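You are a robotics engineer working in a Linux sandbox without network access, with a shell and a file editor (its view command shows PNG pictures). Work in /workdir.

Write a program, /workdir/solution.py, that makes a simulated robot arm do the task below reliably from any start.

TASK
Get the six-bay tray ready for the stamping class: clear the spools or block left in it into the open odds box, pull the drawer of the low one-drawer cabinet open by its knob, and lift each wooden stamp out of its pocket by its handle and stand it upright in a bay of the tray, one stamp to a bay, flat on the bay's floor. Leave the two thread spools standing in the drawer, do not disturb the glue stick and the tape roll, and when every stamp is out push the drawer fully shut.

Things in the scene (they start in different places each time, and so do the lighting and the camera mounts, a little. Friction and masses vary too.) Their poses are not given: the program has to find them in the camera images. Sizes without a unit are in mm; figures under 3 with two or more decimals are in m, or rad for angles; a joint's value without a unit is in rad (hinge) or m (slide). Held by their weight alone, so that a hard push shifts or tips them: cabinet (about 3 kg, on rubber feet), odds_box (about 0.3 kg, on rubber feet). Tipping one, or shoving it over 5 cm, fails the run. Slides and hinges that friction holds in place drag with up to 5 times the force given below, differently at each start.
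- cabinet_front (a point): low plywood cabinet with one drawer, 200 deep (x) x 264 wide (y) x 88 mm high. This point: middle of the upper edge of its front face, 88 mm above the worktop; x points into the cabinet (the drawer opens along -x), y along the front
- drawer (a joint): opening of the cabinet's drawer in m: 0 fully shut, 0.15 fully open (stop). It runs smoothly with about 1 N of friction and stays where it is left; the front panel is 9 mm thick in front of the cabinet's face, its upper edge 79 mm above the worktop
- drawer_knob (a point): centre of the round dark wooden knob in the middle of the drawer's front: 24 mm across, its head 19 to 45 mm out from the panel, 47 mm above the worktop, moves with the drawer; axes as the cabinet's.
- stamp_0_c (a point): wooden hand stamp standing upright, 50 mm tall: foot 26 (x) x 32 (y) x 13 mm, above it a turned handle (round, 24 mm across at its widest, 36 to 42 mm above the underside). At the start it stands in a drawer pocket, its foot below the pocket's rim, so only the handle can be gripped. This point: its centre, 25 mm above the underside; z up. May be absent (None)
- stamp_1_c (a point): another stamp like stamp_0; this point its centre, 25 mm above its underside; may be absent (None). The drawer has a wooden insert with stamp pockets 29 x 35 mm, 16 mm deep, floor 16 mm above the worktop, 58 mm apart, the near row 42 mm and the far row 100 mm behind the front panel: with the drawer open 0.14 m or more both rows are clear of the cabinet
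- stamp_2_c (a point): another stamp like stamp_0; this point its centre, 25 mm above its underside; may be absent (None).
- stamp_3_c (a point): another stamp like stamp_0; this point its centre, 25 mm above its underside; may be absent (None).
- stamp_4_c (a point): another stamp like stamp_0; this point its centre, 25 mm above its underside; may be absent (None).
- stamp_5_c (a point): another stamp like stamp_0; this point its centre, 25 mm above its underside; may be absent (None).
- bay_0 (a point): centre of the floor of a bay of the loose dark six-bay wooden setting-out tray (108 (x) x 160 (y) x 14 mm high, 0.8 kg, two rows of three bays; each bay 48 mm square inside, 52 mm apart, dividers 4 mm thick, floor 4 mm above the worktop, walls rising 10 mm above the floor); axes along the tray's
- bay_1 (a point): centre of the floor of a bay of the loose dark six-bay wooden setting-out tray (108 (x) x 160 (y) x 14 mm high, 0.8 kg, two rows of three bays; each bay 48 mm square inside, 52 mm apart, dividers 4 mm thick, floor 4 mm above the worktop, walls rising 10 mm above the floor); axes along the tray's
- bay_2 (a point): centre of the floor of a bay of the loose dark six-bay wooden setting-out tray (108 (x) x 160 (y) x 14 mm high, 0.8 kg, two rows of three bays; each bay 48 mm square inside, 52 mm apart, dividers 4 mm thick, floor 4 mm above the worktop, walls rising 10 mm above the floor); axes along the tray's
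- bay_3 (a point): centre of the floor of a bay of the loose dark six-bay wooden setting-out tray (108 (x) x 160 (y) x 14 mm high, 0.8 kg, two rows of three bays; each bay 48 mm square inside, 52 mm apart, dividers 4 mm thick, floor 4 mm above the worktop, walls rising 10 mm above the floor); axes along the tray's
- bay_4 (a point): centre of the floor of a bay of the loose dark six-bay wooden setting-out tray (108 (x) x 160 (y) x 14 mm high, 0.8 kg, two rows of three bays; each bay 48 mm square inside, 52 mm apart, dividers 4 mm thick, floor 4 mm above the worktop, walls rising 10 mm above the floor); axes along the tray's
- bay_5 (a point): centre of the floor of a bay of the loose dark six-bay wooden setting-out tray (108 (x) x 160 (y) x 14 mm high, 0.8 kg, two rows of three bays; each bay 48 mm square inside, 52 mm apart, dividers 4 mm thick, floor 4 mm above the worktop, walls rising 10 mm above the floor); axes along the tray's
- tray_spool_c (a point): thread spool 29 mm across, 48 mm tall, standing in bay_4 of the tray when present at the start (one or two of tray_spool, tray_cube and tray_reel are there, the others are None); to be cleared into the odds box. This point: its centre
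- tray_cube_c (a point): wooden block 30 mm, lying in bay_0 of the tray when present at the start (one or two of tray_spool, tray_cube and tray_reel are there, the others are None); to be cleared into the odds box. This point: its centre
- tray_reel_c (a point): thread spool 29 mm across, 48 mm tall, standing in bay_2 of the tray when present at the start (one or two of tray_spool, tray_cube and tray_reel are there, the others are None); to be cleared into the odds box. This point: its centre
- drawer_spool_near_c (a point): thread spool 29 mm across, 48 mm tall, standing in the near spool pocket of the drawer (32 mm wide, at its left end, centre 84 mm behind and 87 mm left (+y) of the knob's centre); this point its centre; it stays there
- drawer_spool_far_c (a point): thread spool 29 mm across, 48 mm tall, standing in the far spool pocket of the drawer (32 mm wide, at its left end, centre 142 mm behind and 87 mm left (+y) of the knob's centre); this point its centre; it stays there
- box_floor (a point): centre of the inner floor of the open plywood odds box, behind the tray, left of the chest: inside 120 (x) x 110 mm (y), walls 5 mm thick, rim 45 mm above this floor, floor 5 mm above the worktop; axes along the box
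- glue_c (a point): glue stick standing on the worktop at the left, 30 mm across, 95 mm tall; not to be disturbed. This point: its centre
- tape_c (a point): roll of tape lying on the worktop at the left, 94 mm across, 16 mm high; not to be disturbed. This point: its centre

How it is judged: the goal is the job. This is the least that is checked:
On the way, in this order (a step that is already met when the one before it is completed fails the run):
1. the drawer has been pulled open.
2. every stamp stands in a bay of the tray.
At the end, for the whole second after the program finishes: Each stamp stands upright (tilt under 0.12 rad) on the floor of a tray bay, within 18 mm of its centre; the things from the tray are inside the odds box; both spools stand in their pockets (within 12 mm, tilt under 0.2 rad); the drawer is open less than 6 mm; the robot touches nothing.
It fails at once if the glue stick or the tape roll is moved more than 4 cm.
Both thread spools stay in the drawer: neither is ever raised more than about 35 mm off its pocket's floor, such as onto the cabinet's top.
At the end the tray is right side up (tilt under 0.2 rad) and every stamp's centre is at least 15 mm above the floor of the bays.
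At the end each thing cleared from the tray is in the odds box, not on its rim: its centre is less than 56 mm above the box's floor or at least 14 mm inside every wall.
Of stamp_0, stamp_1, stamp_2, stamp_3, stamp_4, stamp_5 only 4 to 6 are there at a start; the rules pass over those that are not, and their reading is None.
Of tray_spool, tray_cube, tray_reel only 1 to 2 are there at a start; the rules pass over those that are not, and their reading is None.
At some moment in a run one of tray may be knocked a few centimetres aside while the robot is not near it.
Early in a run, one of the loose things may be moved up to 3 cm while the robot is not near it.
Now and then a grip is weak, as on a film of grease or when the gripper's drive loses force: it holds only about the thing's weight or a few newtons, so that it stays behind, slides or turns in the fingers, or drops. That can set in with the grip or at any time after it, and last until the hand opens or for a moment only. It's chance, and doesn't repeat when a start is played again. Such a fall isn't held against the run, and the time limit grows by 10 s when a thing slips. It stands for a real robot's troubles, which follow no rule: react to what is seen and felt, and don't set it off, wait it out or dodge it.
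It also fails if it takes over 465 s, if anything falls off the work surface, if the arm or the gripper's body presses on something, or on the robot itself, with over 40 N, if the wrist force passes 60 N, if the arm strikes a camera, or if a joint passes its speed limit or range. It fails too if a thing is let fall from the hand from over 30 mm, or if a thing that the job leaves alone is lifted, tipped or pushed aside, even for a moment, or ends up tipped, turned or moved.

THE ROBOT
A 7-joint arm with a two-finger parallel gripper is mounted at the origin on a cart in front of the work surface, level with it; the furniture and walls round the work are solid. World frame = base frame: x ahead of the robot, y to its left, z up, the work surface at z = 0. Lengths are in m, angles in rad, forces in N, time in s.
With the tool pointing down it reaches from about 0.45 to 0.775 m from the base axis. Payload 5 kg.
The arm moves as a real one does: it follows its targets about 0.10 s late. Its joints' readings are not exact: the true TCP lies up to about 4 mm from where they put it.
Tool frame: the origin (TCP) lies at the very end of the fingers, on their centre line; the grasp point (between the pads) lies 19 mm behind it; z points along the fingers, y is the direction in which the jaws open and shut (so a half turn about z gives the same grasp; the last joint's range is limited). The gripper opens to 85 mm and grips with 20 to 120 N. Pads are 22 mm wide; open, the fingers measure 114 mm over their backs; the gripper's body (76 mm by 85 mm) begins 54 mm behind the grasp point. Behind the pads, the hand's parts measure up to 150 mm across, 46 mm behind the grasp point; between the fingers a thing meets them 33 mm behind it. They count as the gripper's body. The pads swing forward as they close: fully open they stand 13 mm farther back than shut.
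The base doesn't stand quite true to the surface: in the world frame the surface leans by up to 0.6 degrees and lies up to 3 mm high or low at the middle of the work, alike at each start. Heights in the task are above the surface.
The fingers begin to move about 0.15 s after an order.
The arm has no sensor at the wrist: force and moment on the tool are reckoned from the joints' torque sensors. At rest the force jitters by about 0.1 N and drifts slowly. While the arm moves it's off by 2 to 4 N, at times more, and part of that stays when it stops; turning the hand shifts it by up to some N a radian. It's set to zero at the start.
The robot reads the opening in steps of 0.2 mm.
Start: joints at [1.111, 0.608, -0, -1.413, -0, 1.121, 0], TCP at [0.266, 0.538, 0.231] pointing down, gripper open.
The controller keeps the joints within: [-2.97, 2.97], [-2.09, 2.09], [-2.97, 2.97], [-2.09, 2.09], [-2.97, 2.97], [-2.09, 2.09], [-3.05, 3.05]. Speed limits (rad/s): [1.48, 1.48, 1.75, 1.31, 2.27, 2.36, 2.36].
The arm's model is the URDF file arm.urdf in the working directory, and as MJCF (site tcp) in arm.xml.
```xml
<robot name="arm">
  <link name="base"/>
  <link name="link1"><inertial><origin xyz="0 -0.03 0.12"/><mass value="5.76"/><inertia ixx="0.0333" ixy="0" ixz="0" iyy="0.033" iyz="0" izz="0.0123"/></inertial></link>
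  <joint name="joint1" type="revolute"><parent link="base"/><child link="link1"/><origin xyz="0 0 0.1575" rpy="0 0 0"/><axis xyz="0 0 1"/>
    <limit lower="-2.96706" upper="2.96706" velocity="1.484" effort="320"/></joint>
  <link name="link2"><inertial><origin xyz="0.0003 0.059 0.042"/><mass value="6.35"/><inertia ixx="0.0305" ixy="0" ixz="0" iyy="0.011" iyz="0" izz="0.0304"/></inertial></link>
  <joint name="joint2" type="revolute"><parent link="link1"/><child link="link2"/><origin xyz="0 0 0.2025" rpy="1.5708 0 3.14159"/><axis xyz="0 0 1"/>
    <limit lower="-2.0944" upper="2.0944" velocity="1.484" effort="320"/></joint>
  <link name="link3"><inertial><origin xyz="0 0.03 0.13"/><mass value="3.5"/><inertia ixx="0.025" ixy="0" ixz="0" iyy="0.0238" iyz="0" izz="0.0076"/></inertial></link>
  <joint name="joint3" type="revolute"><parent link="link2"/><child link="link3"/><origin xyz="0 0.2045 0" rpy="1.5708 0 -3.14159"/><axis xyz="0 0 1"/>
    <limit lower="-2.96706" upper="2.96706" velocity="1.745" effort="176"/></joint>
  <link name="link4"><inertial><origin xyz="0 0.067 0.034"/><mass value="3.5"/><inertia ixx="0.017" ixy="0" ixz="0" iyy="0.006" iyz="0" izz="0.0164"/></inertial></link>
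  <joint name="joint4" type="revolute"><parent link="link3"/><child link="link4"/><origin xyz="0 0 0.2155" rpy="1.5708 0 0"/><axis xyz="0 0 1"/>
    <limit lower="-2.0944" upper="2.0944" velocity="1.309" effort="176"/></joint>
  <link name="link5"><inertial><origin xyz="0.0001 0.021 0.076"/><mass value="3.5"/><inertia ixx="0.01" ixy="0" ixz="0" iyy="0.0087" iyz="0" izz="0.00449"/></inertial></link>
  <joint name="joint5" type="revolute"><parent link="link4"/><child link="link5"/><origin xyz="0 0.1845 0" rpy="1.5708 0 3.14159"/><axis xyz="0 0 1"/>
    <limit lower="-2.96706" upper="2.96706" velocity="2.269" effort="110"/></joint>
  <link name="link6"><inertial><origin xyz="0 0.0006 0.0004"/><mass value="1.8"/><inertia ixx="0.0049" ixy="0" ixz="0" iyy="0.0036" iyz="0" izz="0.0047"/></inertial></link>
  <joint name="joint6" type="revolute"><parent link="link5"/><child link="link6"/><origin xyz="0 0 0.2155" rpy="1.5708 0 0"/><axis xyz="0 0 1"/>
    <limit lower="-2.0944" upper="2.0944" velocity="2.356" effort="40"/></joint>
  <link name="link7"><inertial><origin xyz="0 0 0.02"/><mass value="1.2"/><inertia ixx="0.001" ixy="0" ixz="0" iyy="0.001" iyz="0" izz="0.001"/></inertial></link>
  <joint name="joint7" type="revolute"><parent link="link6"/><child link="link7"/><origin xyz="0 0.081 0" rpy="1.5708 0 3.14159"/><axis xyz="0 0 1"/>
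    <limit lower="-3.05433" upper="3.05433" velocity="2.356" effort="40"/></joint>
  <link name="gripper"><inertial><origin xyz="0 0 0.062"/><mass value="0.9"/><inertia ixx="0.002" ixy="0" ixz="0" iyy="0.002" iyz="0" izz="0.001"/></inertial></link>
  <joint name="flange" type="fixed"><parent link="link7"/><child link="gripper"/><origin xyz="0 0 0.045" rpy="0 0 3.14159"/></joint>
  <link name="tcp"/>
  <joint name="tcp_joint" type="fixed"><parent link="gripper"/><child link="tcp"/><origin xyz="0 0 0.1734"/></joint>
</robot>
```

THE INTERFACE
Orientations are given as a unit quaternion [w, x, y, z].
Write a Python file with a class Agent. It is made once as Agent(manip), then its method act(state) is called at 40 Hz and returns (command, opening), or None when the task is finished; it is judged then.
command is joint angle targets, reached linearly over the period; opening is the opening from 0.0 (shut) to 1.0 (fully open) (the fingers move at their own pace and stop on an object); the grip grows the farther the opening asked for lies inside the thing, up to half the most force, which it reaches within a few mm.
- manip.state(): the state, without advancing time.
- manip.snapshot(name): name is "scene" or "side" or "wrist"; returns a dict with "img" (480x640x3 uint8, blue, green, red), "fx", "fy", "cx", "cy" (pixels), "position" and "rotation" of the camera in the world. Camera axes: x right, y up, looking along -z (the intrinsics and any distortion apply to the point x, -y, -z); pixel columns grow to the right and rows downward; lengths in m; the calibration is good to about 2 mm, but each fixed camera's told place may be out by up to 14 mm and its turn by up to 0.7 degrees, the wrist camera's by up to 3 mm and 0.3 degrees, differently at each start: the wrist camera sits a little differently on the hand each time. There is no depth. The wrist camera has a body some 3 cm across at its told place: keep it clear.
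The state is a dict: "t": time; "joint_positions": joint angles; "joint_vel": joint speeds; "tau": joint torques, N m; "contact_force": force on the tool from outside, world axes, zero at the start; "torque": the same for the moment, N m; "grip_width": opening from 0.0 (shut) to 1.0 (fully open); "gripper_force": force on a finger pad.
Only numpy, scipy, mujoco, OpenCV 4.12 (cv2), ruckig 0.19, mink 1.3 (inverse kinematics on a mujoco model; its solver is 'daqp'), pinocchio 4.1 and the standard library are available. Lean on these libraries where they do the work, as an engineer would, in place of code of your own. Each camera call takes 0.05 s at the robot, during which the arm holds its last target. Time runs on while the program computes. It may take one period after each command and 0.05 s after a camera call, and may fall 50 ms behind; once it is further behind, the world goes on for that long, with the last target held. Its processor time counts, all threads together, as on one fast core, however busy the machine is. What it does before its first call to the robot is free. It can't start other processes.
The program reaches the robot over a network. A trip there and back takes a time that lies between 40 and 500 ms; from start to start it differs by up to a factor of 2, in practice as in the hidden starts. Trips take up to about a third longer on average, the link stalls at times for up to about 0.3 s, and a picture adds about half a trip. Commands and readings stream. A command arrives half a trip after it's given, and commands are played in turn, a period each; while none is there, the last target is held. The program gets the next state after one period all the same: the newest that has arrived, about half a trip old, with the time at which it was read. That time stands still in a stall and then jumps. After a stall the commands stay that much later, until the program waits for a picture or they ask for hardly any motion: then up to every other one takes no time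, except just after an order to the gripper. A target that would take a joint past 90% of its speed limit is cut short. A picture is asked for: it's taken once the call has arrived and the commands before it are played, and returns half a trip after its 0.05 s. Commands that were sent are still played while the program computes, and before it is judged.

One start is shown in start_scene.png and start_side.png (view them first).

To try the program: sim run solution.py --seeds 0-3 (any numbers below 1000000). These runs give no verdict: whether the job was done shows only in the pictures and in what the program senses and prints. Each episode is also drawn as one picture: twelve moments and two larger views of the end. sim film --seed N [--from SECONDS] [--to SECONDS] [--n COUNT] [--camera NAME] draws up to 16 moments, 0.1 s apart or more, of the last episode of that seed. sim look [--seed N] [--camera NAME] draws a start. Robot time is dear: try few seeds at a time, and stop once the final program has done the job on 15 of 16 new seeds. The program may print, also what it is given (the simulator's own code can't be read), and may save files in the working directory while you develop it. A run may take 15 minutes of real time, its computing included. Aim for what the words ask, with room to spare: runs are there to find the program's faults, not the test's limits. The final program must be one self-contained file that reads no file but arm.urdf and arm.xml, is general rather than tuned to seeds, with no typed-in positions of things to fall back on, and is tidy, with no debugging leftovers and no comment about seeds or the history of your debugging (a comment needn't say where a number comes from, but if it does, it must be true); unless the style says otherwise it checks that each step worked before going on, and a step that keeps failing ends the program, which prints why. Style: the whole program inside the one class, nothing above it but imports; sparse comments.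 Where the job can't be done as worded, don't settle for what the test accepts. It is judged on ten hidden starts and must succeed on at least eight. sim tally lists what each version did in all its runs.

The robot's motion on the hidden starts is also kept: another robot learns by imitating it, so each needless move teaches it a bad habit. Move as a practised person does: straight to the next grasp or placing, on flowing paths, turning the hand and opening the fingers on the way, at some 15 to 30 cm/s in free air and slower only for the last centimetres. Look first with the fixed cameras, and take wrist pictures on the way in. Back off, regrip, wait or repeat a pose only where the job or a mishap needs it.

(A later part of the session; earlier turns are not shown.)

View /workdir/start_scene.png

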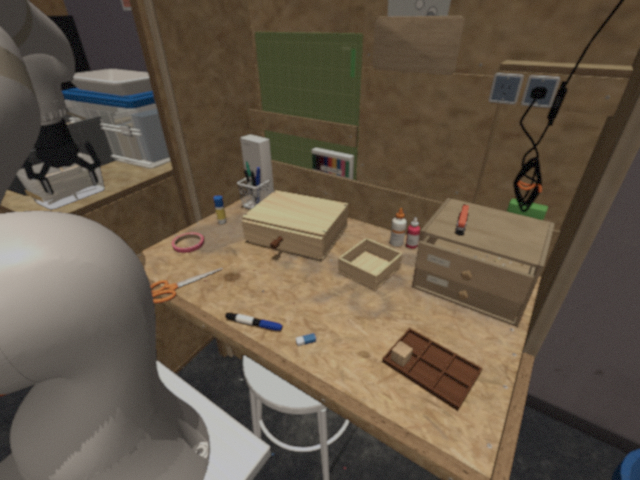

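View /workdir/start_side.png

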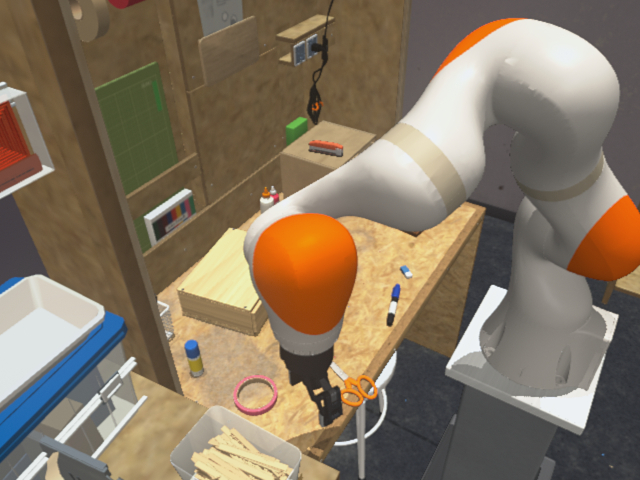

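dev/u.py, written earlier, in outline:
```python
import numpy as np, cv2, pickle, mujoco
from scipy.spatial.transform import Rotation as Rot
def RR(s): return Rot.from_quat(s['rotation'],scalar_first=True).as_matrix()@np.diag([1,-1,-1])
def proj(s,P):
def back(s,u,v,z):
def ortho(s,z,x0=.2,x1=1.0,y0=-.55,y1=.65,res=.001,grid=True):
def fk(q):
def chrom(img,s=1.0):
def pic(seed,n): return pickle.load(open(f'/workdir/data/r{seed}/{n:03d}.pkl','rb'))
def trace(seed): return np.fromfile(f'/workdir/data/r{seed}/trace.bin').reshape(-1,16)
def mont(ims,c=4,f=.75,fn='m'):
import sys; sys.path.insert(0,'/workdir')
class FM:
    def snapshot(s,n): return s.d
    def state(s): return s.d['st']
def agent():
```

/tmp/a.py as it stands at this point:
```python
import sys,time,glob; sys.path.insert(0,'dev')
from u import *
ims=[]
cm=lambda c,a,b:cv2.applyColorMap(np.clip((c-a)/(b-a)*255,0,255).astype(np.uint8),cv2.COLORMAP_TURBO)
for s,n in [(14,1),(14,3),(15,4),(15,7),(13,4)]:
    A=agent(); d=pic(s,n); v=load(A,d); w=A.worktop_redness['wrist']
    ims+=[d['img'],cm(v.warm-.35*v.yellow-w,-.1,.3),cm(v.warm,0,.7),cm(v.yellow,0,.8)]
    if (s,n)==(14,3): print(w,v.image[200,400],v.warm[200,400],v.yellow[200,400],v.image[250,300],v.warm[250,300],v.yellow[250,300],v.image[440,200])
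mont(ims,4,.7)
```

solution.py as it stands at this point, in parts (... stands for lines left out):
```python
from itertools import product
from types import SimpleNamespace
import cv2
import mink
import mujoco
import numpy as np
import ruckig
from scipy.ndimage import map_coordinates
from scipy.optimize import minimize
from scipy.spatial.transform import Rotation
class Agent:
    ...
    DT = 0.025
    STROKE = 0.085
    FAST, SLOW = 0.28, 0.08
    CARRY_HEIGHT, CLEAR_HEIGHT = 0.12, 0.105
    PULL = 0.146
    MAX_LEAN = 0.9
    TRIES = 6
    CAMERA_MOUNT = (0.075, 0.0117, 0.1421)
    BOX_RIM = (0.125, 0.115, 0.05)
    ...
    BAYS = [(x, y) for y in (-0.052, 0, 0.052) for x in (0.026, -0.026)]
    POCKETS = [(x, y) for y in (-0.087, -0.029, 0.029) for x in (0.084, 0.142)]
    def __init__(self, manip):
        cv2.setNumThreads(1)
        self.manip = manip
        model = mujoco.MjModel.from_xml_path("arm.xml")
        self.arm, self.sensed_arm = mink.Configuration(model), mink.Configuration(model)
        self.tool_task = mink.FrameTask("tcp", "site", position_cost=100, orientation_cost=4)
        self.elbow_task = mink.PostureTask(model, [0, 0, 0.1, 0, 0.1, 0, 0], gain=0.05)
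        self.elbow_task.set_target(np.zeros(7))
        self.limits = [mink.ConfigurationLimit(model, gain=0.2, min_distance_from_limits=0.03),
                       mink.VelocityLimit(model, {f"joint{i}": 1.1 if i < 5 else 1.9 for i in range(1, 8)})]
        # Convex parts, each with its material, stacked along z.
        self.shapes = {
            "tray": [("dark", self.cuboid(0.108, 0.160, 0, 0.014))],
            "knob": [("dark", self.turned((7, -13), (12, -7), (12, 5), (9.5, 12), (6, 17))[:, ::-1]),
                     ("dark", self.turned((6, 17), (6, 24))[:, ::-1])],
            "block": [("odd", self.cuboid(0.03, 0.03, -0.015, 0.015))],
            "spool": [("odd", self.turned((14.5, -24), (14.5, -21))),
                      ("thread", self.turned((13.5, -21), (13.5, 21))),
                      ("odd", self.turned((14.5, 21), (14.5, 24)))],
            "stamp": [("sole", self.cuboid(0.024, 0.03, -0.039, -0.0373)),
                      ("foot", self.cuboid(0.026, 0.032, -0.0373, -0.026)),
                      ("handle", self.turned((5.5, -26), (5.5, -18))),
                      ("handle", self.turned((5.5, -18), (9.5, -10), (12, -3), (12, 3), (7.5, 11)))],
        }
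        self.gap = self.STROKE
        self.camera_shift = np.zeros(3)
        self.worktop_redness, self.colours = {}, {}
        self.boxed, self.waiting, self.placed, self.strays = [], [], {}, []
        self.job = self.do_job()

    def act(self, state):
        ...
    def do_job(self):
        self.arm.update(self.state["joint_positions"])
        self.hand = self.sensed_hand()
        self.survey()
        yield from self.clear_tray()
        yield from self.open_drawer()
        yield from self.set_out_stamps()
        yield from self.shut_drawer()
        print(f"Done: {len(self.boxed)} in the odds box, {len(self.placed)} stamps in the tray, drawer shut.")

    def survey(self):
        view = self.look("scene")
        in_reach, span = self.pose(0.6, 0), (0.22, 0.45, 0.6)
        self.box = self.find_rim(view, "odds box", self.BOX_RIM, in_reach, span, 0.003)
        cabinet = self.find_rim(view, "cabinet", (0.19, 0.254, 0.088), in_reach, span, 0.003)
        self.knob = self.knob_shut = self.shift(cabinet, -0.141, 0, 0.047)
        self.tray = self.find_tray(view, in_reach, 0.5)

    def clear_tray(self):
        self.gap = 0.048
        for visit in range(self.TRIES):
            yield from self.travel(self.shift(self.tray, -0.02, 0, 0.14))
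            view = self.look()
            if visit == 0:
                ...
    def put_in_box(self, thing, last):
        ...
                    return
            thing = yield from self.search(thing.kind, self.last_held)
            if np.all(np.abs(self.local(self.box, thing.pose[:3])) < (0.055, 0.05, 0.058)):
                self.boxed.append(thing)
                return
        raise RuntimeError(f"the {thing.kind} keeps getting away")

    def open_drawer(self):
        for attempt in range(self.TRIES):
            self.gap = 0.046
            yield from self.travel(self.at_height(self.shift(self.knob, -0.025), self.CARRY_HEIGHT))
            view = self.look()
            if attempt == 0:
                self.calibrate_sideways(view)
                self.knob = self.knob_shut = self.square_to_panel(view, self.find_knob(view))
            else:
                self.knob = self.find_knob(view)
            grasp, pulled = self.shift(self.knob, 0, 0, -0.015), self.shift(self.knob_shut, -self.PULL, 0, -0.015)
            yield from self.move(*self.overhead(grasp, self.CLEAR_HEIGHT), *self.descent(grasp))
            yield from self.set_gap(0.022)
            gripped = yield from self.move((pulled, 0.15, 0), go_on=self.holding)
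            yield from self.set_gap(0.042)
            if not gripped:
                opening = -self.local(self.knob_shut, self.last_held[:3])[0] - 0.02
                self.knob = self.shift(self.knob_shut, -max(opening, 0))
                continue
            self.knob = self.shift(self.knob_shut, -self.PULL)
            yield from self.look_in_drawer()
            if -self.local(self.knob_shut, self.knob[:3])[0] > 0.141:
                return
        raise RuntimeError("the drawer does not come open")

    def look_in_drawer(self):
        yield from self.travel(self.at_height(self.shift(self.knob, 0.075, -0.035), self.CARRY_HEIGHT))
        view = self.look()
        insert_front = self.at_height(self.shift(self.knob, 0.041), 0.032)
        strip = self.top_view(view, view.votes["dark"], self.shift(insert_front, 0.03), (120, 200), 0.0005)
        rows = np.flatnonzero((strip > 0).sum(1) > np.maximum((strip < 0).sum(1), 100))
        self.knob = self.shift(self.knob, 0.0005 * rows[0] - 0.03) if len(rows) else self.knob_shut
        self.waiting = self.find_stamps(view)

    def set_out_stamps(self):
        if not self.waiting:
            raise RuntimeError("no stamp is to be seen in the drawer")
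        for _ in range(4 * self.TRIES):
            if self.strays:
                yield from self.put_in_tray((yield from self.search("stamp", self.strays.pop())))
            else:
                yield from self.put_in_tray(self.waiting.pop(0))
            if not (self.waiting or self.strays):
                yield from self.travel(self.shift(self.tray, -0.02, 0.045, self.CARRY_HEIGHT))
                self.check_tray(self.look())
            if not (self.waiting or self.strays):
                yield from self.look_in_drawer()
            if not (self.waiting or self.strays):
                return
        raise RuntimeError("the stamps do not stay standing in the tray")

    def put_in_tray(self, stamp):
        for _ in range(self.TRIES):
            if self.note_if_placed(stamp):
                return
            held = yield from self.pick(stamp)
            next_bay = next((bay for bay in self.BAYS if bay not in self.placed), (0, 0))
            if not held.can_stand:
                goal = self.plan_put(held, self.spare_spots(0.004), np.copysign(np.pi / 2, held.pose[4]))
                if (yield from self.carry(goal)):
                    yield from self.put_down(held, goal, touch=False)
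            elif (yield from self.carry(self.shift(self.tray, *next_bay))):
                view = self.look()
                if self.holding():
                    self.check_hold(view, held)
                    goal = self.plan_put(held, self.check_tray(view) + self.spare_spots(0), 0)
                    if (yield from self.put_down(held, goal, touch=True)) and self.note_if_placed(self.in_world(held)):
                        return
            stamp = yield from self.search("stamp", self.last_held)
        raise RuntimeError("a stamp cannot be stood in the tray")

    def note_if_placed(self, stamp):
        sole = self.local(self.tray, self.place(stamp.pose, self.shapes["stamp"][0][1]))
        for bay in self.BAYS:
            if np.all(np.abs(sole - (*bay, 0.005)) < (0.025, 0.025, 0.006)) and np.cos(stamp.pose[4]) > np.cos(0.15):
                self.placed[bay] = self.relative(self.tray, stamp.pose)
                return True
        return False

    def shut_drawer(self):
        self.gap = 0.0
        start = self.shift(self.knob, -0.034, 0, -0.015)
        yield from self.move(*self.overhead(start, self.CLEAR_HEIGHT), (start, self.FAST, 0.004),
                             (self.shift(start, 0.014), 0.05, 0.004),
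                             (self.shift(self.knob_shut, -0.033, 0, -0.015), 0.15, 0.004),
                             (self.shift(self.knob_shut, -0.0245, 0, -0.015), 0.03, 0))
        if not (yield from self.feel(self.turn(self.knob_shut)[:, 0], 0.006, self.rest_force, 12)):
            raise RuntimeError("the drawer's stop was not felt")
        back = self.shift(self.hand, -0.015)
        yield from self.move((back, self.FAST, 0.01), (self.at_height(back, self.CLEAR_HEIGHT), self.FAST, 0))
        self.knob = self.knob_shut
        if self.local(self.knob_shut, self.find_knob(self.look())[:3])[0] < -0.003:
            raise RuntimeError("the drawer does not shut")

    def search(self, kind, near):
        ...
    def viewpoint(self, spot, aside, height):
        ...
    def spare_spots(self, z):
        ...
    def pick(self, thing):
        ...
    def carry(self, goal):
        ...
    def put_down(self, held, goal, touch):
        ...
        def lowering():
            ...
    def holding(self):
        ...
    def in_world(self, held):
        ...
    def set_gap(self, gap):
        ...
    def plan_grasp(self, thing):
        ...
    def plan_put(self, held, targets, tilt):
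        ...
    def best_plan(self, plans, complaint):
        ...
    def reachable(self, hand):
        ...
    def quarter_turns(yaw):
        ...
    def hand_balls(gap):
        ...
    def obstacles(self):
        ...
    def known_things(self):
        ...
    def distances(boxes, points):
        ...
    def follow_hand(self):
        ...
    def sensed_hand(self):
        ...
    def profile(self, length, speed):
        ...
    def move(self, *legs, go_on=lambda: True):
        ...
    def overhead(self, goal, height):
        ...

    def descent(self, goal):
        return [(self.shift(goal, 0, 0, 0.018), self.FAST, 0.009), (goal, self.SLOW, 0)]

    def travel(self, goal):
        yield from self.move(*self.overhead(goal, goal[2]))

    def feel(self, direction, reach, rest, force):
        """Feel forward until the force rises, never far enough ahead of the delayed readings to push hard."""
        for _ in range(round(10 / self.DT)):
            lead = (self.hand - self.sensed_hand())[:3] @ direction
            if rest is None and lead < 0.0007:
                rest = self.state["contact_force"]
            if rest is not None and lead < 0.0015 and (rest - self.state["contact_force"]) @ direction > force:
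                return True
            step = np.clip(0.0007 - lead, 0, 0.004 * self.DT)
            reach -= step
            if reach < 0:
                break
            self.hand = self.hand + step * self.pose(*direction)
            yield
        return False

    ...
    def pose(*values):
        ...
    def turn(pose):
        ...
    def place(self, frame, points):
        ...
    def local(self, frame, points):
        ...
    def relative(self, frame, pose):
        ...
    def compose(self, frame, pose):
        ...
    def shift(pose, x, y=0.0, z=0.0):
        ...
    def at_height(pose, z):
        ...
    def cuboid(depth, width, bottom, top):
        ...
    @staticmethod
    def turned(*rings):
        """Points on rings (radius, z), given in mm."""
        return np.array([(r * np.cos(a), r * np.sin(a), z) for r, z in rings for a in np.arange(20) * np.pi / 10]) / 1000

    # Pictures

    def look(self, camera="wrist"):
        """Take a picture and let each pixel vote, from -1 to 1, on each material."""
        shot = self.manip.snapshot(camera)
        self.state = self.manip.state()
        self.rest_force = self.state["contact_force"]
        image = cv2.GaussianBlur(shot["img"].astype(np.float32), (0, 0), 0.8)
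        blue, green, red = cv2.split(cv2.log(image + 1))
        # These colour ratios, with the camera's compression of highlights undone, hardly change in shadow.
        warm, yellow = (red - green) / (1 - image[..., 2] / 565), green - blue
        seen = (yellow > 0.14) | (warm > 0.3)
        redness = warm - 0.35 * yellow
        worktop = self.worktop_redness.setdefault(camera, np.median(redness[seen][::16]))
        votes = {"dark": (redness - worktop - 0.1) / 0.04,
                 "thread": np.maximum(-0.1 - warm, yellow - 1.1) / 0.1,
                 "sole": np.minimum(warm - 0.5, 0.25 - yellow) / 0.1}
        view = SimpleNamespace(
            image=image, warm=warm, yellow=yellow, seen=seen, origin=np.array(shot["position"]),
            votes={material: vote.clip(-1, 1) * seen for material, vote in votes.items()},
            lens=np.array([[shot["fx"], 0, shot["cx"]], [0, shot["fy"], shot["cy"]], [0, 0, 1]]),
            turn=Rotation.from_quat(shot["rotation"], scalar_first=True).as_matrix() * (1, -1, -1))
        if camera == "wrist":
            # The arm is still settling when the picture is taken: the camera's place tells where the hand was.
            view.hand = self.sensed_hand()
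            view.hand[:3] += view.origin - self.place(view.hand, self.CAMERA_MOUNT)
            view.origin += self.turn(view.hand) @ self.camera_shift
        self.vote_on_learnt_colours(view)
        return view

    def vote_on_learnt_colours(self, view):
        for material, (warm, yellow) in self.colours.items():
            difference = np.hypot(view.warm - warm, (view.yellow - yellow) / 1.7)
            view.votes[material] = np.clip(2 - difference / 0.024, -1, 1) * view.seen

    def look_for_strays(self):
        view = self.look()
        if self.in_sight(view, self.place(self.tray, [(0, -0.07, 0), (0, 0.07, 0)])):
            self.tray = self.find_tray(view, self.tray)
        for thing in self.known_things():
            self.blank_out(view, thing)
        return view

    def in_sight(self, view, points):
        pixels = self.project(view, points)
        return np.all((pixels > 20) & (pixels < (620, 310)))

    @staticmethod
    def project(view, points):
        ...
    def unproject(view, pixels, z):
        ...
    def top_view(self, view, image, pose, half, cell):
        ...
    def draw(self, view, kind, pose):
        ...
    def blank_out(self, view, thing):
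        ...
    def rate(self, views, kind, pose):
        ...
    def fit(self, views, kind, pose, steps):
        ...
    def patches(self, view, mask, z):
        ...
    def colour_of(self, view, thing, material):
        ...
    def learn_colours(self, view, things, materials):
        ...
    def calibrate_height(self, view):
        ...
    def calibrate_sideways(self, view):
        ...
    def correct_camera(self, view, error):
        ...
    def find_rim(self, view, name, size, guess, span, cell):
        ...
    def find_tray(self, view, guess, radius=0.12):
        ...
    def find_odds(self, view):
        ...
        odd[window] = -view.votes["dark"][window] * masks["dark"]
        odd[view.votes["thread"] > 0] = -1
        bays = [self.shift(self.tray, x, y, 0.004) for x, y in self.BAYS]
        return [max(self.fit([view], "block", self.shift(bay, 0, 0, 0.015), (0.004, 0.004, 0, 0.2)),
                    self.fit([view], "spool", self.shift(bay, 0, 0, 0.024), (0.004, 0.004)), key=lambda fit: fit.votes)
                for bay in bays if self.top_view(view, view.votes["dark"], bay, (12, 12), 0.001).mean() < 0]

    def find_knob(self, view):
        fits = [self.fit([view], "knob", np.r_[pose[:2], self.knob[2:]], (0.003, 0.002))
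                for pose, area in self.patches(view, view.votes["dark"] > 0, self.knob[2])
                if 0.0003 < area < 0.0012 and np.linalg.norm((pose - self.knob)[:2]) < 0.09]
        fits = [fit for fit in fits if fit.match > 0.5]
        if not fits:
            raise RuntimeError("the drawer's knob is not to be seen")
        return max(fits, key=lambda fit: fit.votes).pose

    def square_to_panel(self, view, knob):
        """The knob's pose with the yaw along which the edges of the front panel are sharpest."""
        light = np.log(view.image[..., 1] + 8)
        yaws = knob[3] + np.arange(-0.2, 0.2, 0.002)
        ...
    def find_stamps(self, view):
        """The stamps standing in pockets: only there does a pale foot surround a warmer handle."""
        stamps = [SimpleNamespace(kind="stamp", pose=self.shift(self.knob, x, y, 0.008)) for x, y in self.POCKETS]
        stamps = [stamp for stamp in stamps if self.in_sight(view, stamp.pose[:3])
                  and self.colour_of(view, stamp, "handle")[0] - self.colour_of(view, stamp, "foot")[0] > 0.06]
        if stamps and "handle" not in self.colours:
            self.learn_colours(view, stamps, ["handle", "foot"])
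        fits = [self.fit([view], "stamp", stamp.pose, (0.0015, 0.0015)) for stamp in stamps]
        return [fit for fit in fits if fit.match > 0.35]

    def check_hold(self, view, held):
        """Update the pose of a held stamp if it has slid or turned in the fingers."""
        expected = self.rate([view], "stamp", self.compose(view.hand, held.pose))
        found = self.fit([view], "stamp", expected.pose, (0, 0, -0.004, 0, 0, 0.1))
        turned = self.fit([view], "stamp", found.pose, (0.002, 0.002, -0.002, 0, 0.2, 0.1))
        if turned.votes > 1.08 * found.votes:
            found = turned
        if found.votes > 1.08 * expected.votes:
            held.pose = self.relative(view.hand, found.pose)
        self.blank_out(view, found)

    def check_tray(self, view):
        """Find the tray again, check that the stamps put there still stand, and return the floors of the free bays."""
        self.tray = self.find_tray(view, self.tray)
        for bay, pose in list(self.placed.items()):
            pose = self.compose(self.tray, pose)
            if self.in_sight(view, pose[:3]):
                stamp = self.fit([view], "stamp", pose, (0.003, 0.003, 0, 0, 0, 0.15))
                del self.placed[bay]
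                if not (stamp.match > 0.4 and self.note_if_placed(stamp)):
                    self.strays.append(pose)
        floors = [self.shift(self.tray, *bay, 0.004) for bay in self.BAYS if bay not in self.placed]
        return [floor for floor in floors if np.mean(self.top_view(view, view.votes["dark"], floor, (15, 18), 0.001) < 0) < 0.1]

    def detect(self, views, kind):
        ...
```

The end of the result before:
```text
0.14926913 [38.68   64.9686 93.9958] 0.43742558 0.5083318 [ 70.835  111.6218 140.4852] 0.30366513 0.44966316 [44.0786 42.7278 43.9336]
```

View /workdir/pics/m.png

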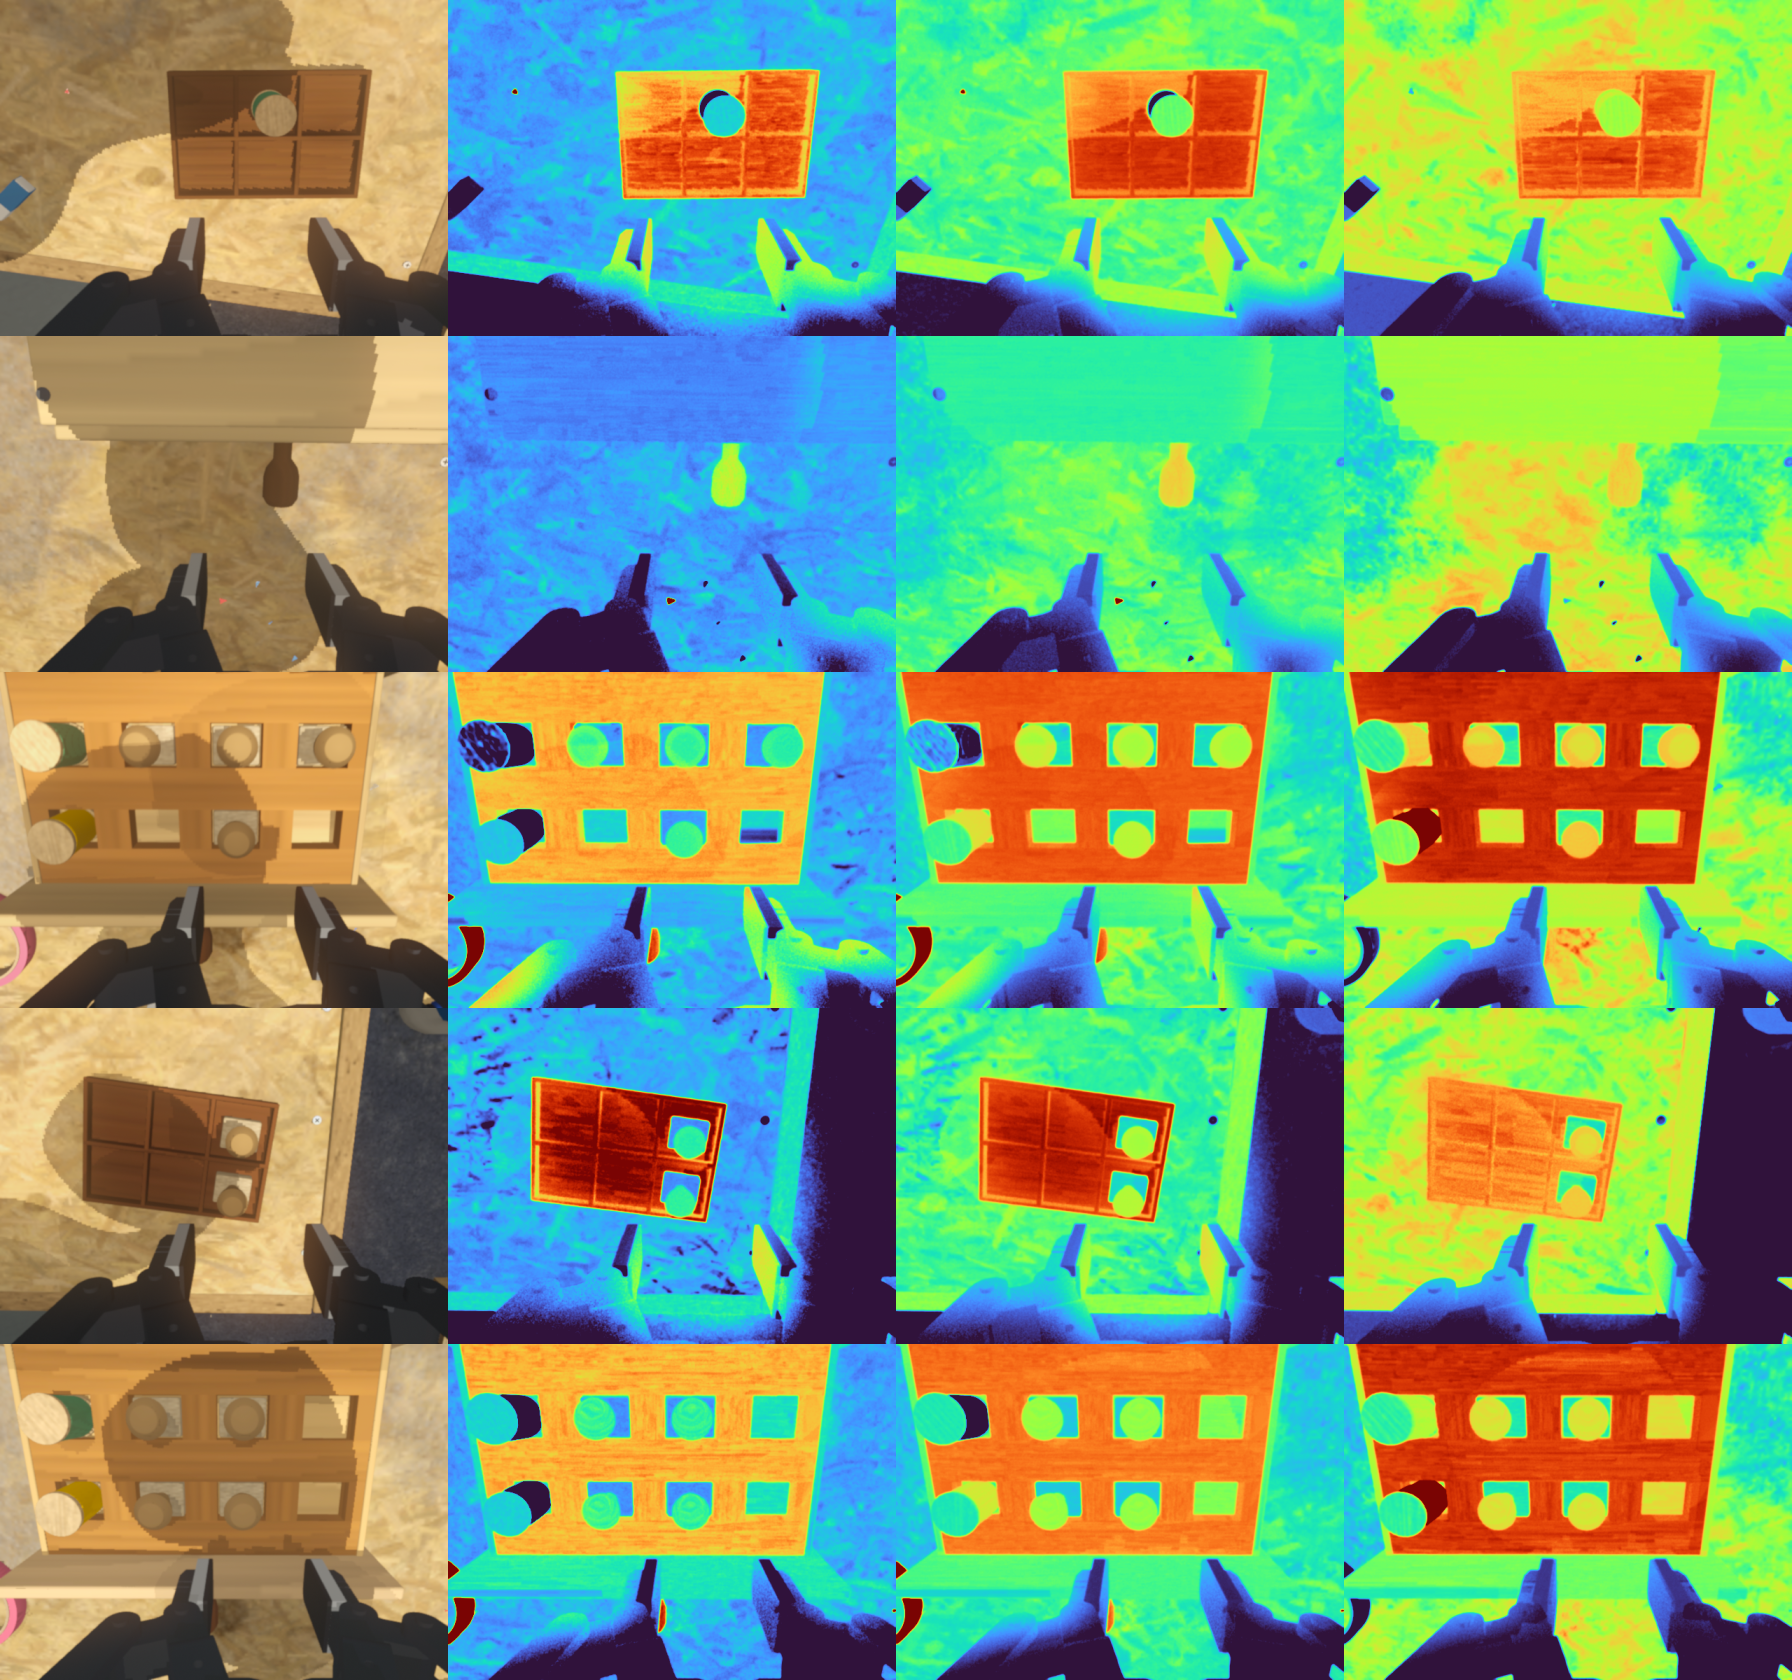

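```bash
cd /workdir; cat > dev/ed.py <<'E'
import re
s=open('/workdir/solution.py').read()
def rep(a,b):
    global s
    assert s.count(a)>=1,a
    s=s.replace(a,b)
def meth(name,new):
    global s
    m=re.search(r'(    @staticmethod\n)?    def %s\(.*?(?=\n    (def |@|# )|\Z)'%name,s,re.S); assert m,name
    s=s[:m.start()]+new.lstrip('\n')+s[m.end()+(0 if new else 1):]
def save(): open('/workdir/solution.py','w').write(s)
E
cat > /tmp/e.py <<'E'
import sys; sys.path.insert(0,'/workdir/dev')
from ed import *
meth('patches','')
meth('find_tray','''
    def find_patch(self, view, material, size, guess, span, cell):
        """Find a level rectangle (depth, width, height) of a material, with none of it round about."""
        inner = np.round(np.array(size[:2]) / cell / 2).astype(int) * 2 + 1
        search = np.round(np.array(span[:2]) / cell).astype(int)
        found = []
        for yaw in guess[3] + np.arange(-span[2], span[2] + 0.01, 0.04):
            frame = self.pose(*guess[:2], size[2], yaw)
            top = self.top_view(view, view.votes[material], frame, search + inner, cell)
            patch, wider = (cv2.boxFilter(top, -1, sides[::-1], normalize=False) for sides in (inner, inner + 8))
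            _, peak, _, at = cv2.minMaxLoc((2 * patch - wider)[inner[0]:-inner[0], inner[1]:-inner[1]])
            found.append((peak, self.shift(frame, *((at[::-1] - search) * cell))))
        return self.at_height(max(found, key=lambda item: item[0])[1], guess[2])

    def find_tray(self, view, guess, span=(0.08, 0.08, 0.4)):
        guess = self.find_patch(view, "dark", (0.108, 0.16, 0.012), guess, span, 0.003)
        tray = self.fit([view], "tray", guess, (0.002, 0.002, 0, 0.02))
        if tray.match < -0.2 or tray.area < 1000:
            raise RuntimeError("the tray is not to be seen")
        return tray.pose
''')
meth('find_knob','''
    def find_knob(self, view):
        guess = self.find_patch(view, "knob", (0.026, 0.024, 0.047), self.knob, (0.08, 0.08, 0), 0.002)
        knob = self.fit([view], "knob", guess, (0.003, 0.002))
        if knob.match < 0.3:
            raise RuntimeError("the drawer's knob is not to be seen")
        return knob.pose
''')
rep('self.find_tray(view, in_reach, 0.5)','self.find_tray(view, in_reach, span)')
rep('self.pose(0.6, 0), (0.22, 0.45, 0.6)','self.pose(0.59, 0), (0.24, 0.45, 0.6)')
rep('''[("dark", self.turned((7''','''[("knob", self.turned((7''')
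rep('''("dark", self.turned((6, 17)''','''("knob", self.turned((6, 17)''')
meth('look','''
    def look(self, camera="wrist"):
        """Take a picture and let each pixel vote, from -1 to 1, on each material."""
        shot = self.manip.snapshot(camera)
        self.state = self.manip.state()
        self.rest_force = self.state["contact_force"]
        image = cv2.GaussianBlur(shot["img"].astype(np.float32), (0, 0), 0.8)
        blue, green, red = cv2.split(cv2.log(image + 1))
        # These colour ratios, with the camera's compression of highlights undone, hardly change in shadow.
        warm, yellow = (red - green) / (1 - image[..., 2] / 565), green - blue
        view = SimpleNamespace(
            image=image, warm=warm, yellow=yellow, seen=np.pad(np.ones(np.subtract(warm.shape, 2), bool), 1),
            lens=np.array([[shot["fx"], 0, shot["cx"]], [0, shot["fy"], shot["cy"]], [0, 0, 1]]),
            turn=Rotation.from_quat(shot["rotation"], scalar_first=True).as_matrix() * (1, -1, -1),
            origin=np.array(shot["position"]))
        if camera == "wrist":
            # The arm is still settling when the picture is taken: the camera's place tells where the hand was.
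            view.hand = self.sensed_hand()
            view.hand[:3] += view.origin - self.place(view.hand, self.CAMERA_MOUNT)
            view.origin += self.turn(view.hand) @ self.camera_shift
            view.seen &= ~self.finger_mask(view)
        redness = warm - 0.35 * yellow
        redness -= self.worktop_redness.setdefault(camera, np.median(redness[view.seen & (yellow > 0.14)][::16]))
        votes = {"dark": (redness - 0.1) / 0.04,
                 "knob": (redness - 0.06) / 0.03,
                 "thread": np.maximum(np.minimum(-warm, yellow - 0.15), yellow - 1.0) / 0.1,
                 "sole": np.minimum(warm - 0.45, 0.28 - yellow) / 0.1}
        view.votes = {material: vote.clip(-1, 1) * view.seen for material, vote in votes.items()}
        self.vote_on_learnt_colours(view)
        return view

    def finger_mask(self, view):
        corners = np.array([*product((-12, 10), (-1, 9), [0]), *product((-15, 15), (-1, 16), [15]),
                            *product((-22, 22), (-1, 35), (58, 100))]) / 1000
        corners[:, 1] += self.state["grip_width"] * self.STROKE / 2
        mask = np.zeros(view.seen.shape, np.uint8)
        for side in (1, -1):
            pixels = self.project(view, self.place(view.hand, corners * (1, side, 1)))
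            cv2.fillConvexPoly(mask, cv2.convexHull(pixels.astype(np.int32)), 1)
        return mask > 0
''')
meth('vote_on_learnt_colours','''
    def vote_on_learnt_colours(self, view):
        for material, (warm, yellow) in self.colours.items():
            vote = np.clip(2 - np.hypot(view.warm - warm, (view.yellow - yellow) / 1.7) / 0.025, -1, 1)
            # Blur mixes the colours at an edge: drop thin lines, and give patches their rim back.
            vote = cv2.dilate(cv2.erode(vote, np.ones((3, 3))), np.ones((5, 5)))
            view.votes[material] = vote * (view.seen & (view.image[..., 2] < 252))
''')
rep('if fit.match > 0.35]','if fit.match > -0.2]')
rep('stamp.match > 0.4 and','stamp.match > 0.25 and')
rep('''self.carry(self.shift(self.tray, *next_bay))''','''self.carry(self.shift(self.tray, -0.026, next_bay[1]))''')
rep('''        if found.votes > 1.08 * expected.votes:
            held.pose = self.relative(view.hand, found.pose)''','''        pose = self.relative(view.hand, found.pose)
        if found.votes > 1.08 * expected.votes and (pose[2] < held.pose[2] - 0.002 or abs(pose[4] - held.pose[4]) > 0.1):
            held.pose = pose''')
rep('def feel(self, direction, reach, rest, force):','def feel(self, direction, reach, rest, force, most_lead=0.0007):')
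rep('lead < 0.0007:','lead < most_lead:')
rep('lead < 0.0015 and','lead < 2 * most_lead and')
rep('np.clip(0.0007 - lead','np.clip(most_lead - lead')
rep('0.006, self.rest_force, 12))','0.006, self.rest_force, 8, 0.0014))')
save()
E
python /tmp/e.py
cat > dev/replay.py <<'E'
import sys,time,glob; sys.path.insert(0,'dev')
from u import *
from types import SimpleNamespace as NS
ims=[]
for s in map(int,sys.argv[1:]):
    for n in range(len(glob.glob(f'data/r{s}/*.pkl'))):
        A=agent(); d=pic(s,n); t=time.process_time(); v=load(A,d); by=d['by']; ms=[]
        f=A.fit
        def fit(*a):
            r=f(*a); ms.append('%s%.2f'%(r.kind[0],r.match)); return r
        A.fit=fit
        try:
            if by=='survey': A.survey(); r=A.tray
            elif by=='clear_tray': A.tray=A.find_tray(v,A.tray); r=[o.kind for o in A.find_odds(v)]
            elif by in('open_drawer','shut_drawer'): r=A.find_knob(v)
            elif by=='look_in_drawer': r=len(A.find_stamps(v))
            elif by=='put_in_tray':
                h=NS(pose=A.pose(0,0,.018)); A.check_hold(v,h); r=(h.pose[[0,2,4]],len(A.check_tray(v))+len(A.placed),len(A.strays),A.tray[:4])
            elif by=='set_out_stamps': r=(len(A.check_tray(v))+len(A.placed),len(A.strays))
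            else: continue
        except RuntimeError as e: r=e
        print(s,n,by,r,*ms,'%.2fs'%(time.process_time()-t))
        if n in(1,6): im=d['img'].copy(); im[~v.seen,0]=200; ims.append(im)
mont(ims,4,.6)
E
python dev/replay.py 12 13 14 15
cat > /tmp/a.py <<'E'
import sys; sys.path.insert(0,'dev')
from u import *
for i in range(16):
    d=pickle.load(open(f'data/s{i}.pkl','rb')); A=agent(); A.manip.d=dict(d['scene'],st=d['state']); A.survey(); print(i,A.tray[:4])
E
python /tmp/a.py
```

View /workdir/pics/m.png

```text
12 0 survey [ 0.4387 -0.3275  0.     -0.3415  0.      0.    ] t0.43 0.29s
12 1 clear_tray ['spool', 'spool'] t0.70 b0.61 s0.69 b0.66 s0.98 0.11s
12 3 clear_tray ['spool'] t0.88 b0.73 s1.00 0.08s
12 5 open_drawer [0.5693 0.2441 0.047  0.     0.     0.    ] k0.96 0.03s
12 6 look_in_drawer 4 s0.64 s0.78 s0.75 s0.75 0.10s
12 7 put_in_tray (array([0.   , 0.018, 0.   ]), 6, 0, array([ 0.4602, -0.3038,  0.    , -0.3305])) s0.99 s0.98 t0.99 0.14s
12 8 put_in_tray (array([0.   , 0.018, 0.   ]), 6, 0, array([ 0.4607, -0.305 ,  0.    , -0.3337])) s0.97 s0.96 t0.88 s0.74 0.17s
12 9 put_in_tray (array([0.   , 0.018, 0.   ]), 6, 0, array([ 0.4592, -0.3039,  0.    , -0.3311])) s0.98 s0.97 t0.72 s0.88 0.15s
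12 10 put_in_tray (array([0.   , 0.018, 0.   ]), 6, 0, array([ 0.4591, -0.3039,  0.    , -0.3303])) s0.95 s0.96 t0.49 s0.87 s0.93 0.16s
12 11 set_out_stamps (6, 0) t0.44 s0.88 s0.92 s0.73 s0.92 0.15s
12 12 look_in_drawer 0 s-1.00 0.06s
12 13 shut_drawer [ 0.5712  0.2449  0.047  -0.026   0.      0.    ] k0.97 0.04s
13 0 survey [ 0.4268 -0.2537  0.     -0.4134  0.      0.    ] t0.71 0.29s
13 1 clear_tray ['spool'] t0.85 b0.62 s0.96 0.07s
13 3 open_drawer [0.6119 0.2308 0.047  0.     0.     0.    ] k0.98 0.03s
13 4 look_in_drawer 4 s-1.00 s0.80 s0.72 s0.69 s0.85 0.13s
13 5 put_in_tray (array([0.   , 0.018, 0.   ]), 6, 0, array([ 0.4306, -0.259 ,  0.    , -0.4161])) s0.95 s0.95 t0.99 0.13s
13 6 put_in_tray (array([0.   , 0.018, 0.   ]), 6, 0, array([ 0.4308, -0.2598,  0.    , -0.4159])) s0.90 s0.94 t0.88 s0.80 0.16s
13 7 put_in_tray (array([0.   , 0.018, 0.   ]), 6, 0, array([ 0.4295, -0.2586,  0.    , -0.4152])) s0.88 s0.94 t0.74 s0.83 0.15s
13 8 set_out_stamps (6, 0) t0.57 s0.84 s0.88 s0.83 0.14s
13 9 look_in_drawer 1 s-1.00 s0.73 0.08s
14 0 survey [ 0.4509 -0.2818  0.      0.1276  0.      0.    ] t0.51 0.32s
14 1 clear_tray ['spool'] t0.80 b0.57 s0.96 0.08s
14 3 open_drawer [0.6088 0.1653 0.047  0.16   0.     0.    ] k0.89 0.03s
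15 0 survey [ 0.4419 -0.342   0.     -0.1549  0.      0.    ] t0.58 0.29s
15 1 clear_tray ['spool'] t0.83 b0.57 s0.62 0.08s
15 3 open_drawer [ 0.5993  0.2403  0.047  -0.04    0.      0.    ] k0.91 0.03s
15 4 look_in_drawer 4 s-0.91 s0.74 s0.72 s0.52 s0.49 0.12s
15 5 put_in_tray (array([0.   , 0.018, 0.   ]), 6, 0, array([ 0.4511, -0.3384,  0.    , -0.1429])) s0.86 s0.88 t0.99 0.12s
15 6 put_in_tray (array([0.   , 0.018, 0.   ]), 6, 0, array([ 0.4522, -0.3393,  0.    , -0.1426])) s0.90 s0.90 t0.88 s0.52 0.15s
15 9 put_in_tray (array([0.   , 0.018, 0.   ]), 6, 0, array([ 0.3906, -0.3479,  0.    , -0.1198])) s0.77 s0.85 t0.61 0.14s
0 [ 0.4618 -0.2642  0.      0.1378]
1 [ 0.4379 -0.3072  0.     -0.0942]
2 [ 0.4372 -0.2695  0.     -0.3385]
3 [ 0.4266 -0.3039  0.     -0.2723]
4 [ 0.4477 -0.3094  0.     -0.2771]
5 [ 0.4314 -0.3085  0.     -0.3545]
6 [ 0.4805 -0.2782  0.     -0.1339]
7 [ 0.428  -0.2606  0.      0.1954]
8 [ 0.4785 -0.3142  0.     -0.1357]
9 [ 0.4534 -0.2518  0.      0.3151]
10 [ 0.4571 -0.3296  0.      0.2525]
11 [ 0.4157 -0.2593  0.     -0.3036]
12 [ 0.4387 -0.3275  0.     -0.3415]
13 [ 0.4268 -0.2537  0.     -0.4134]
14 [ 0.4509 -0.2818  0.      0.1276]
15 [ 0.4419 -0.342   0.     -0.1549]
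```

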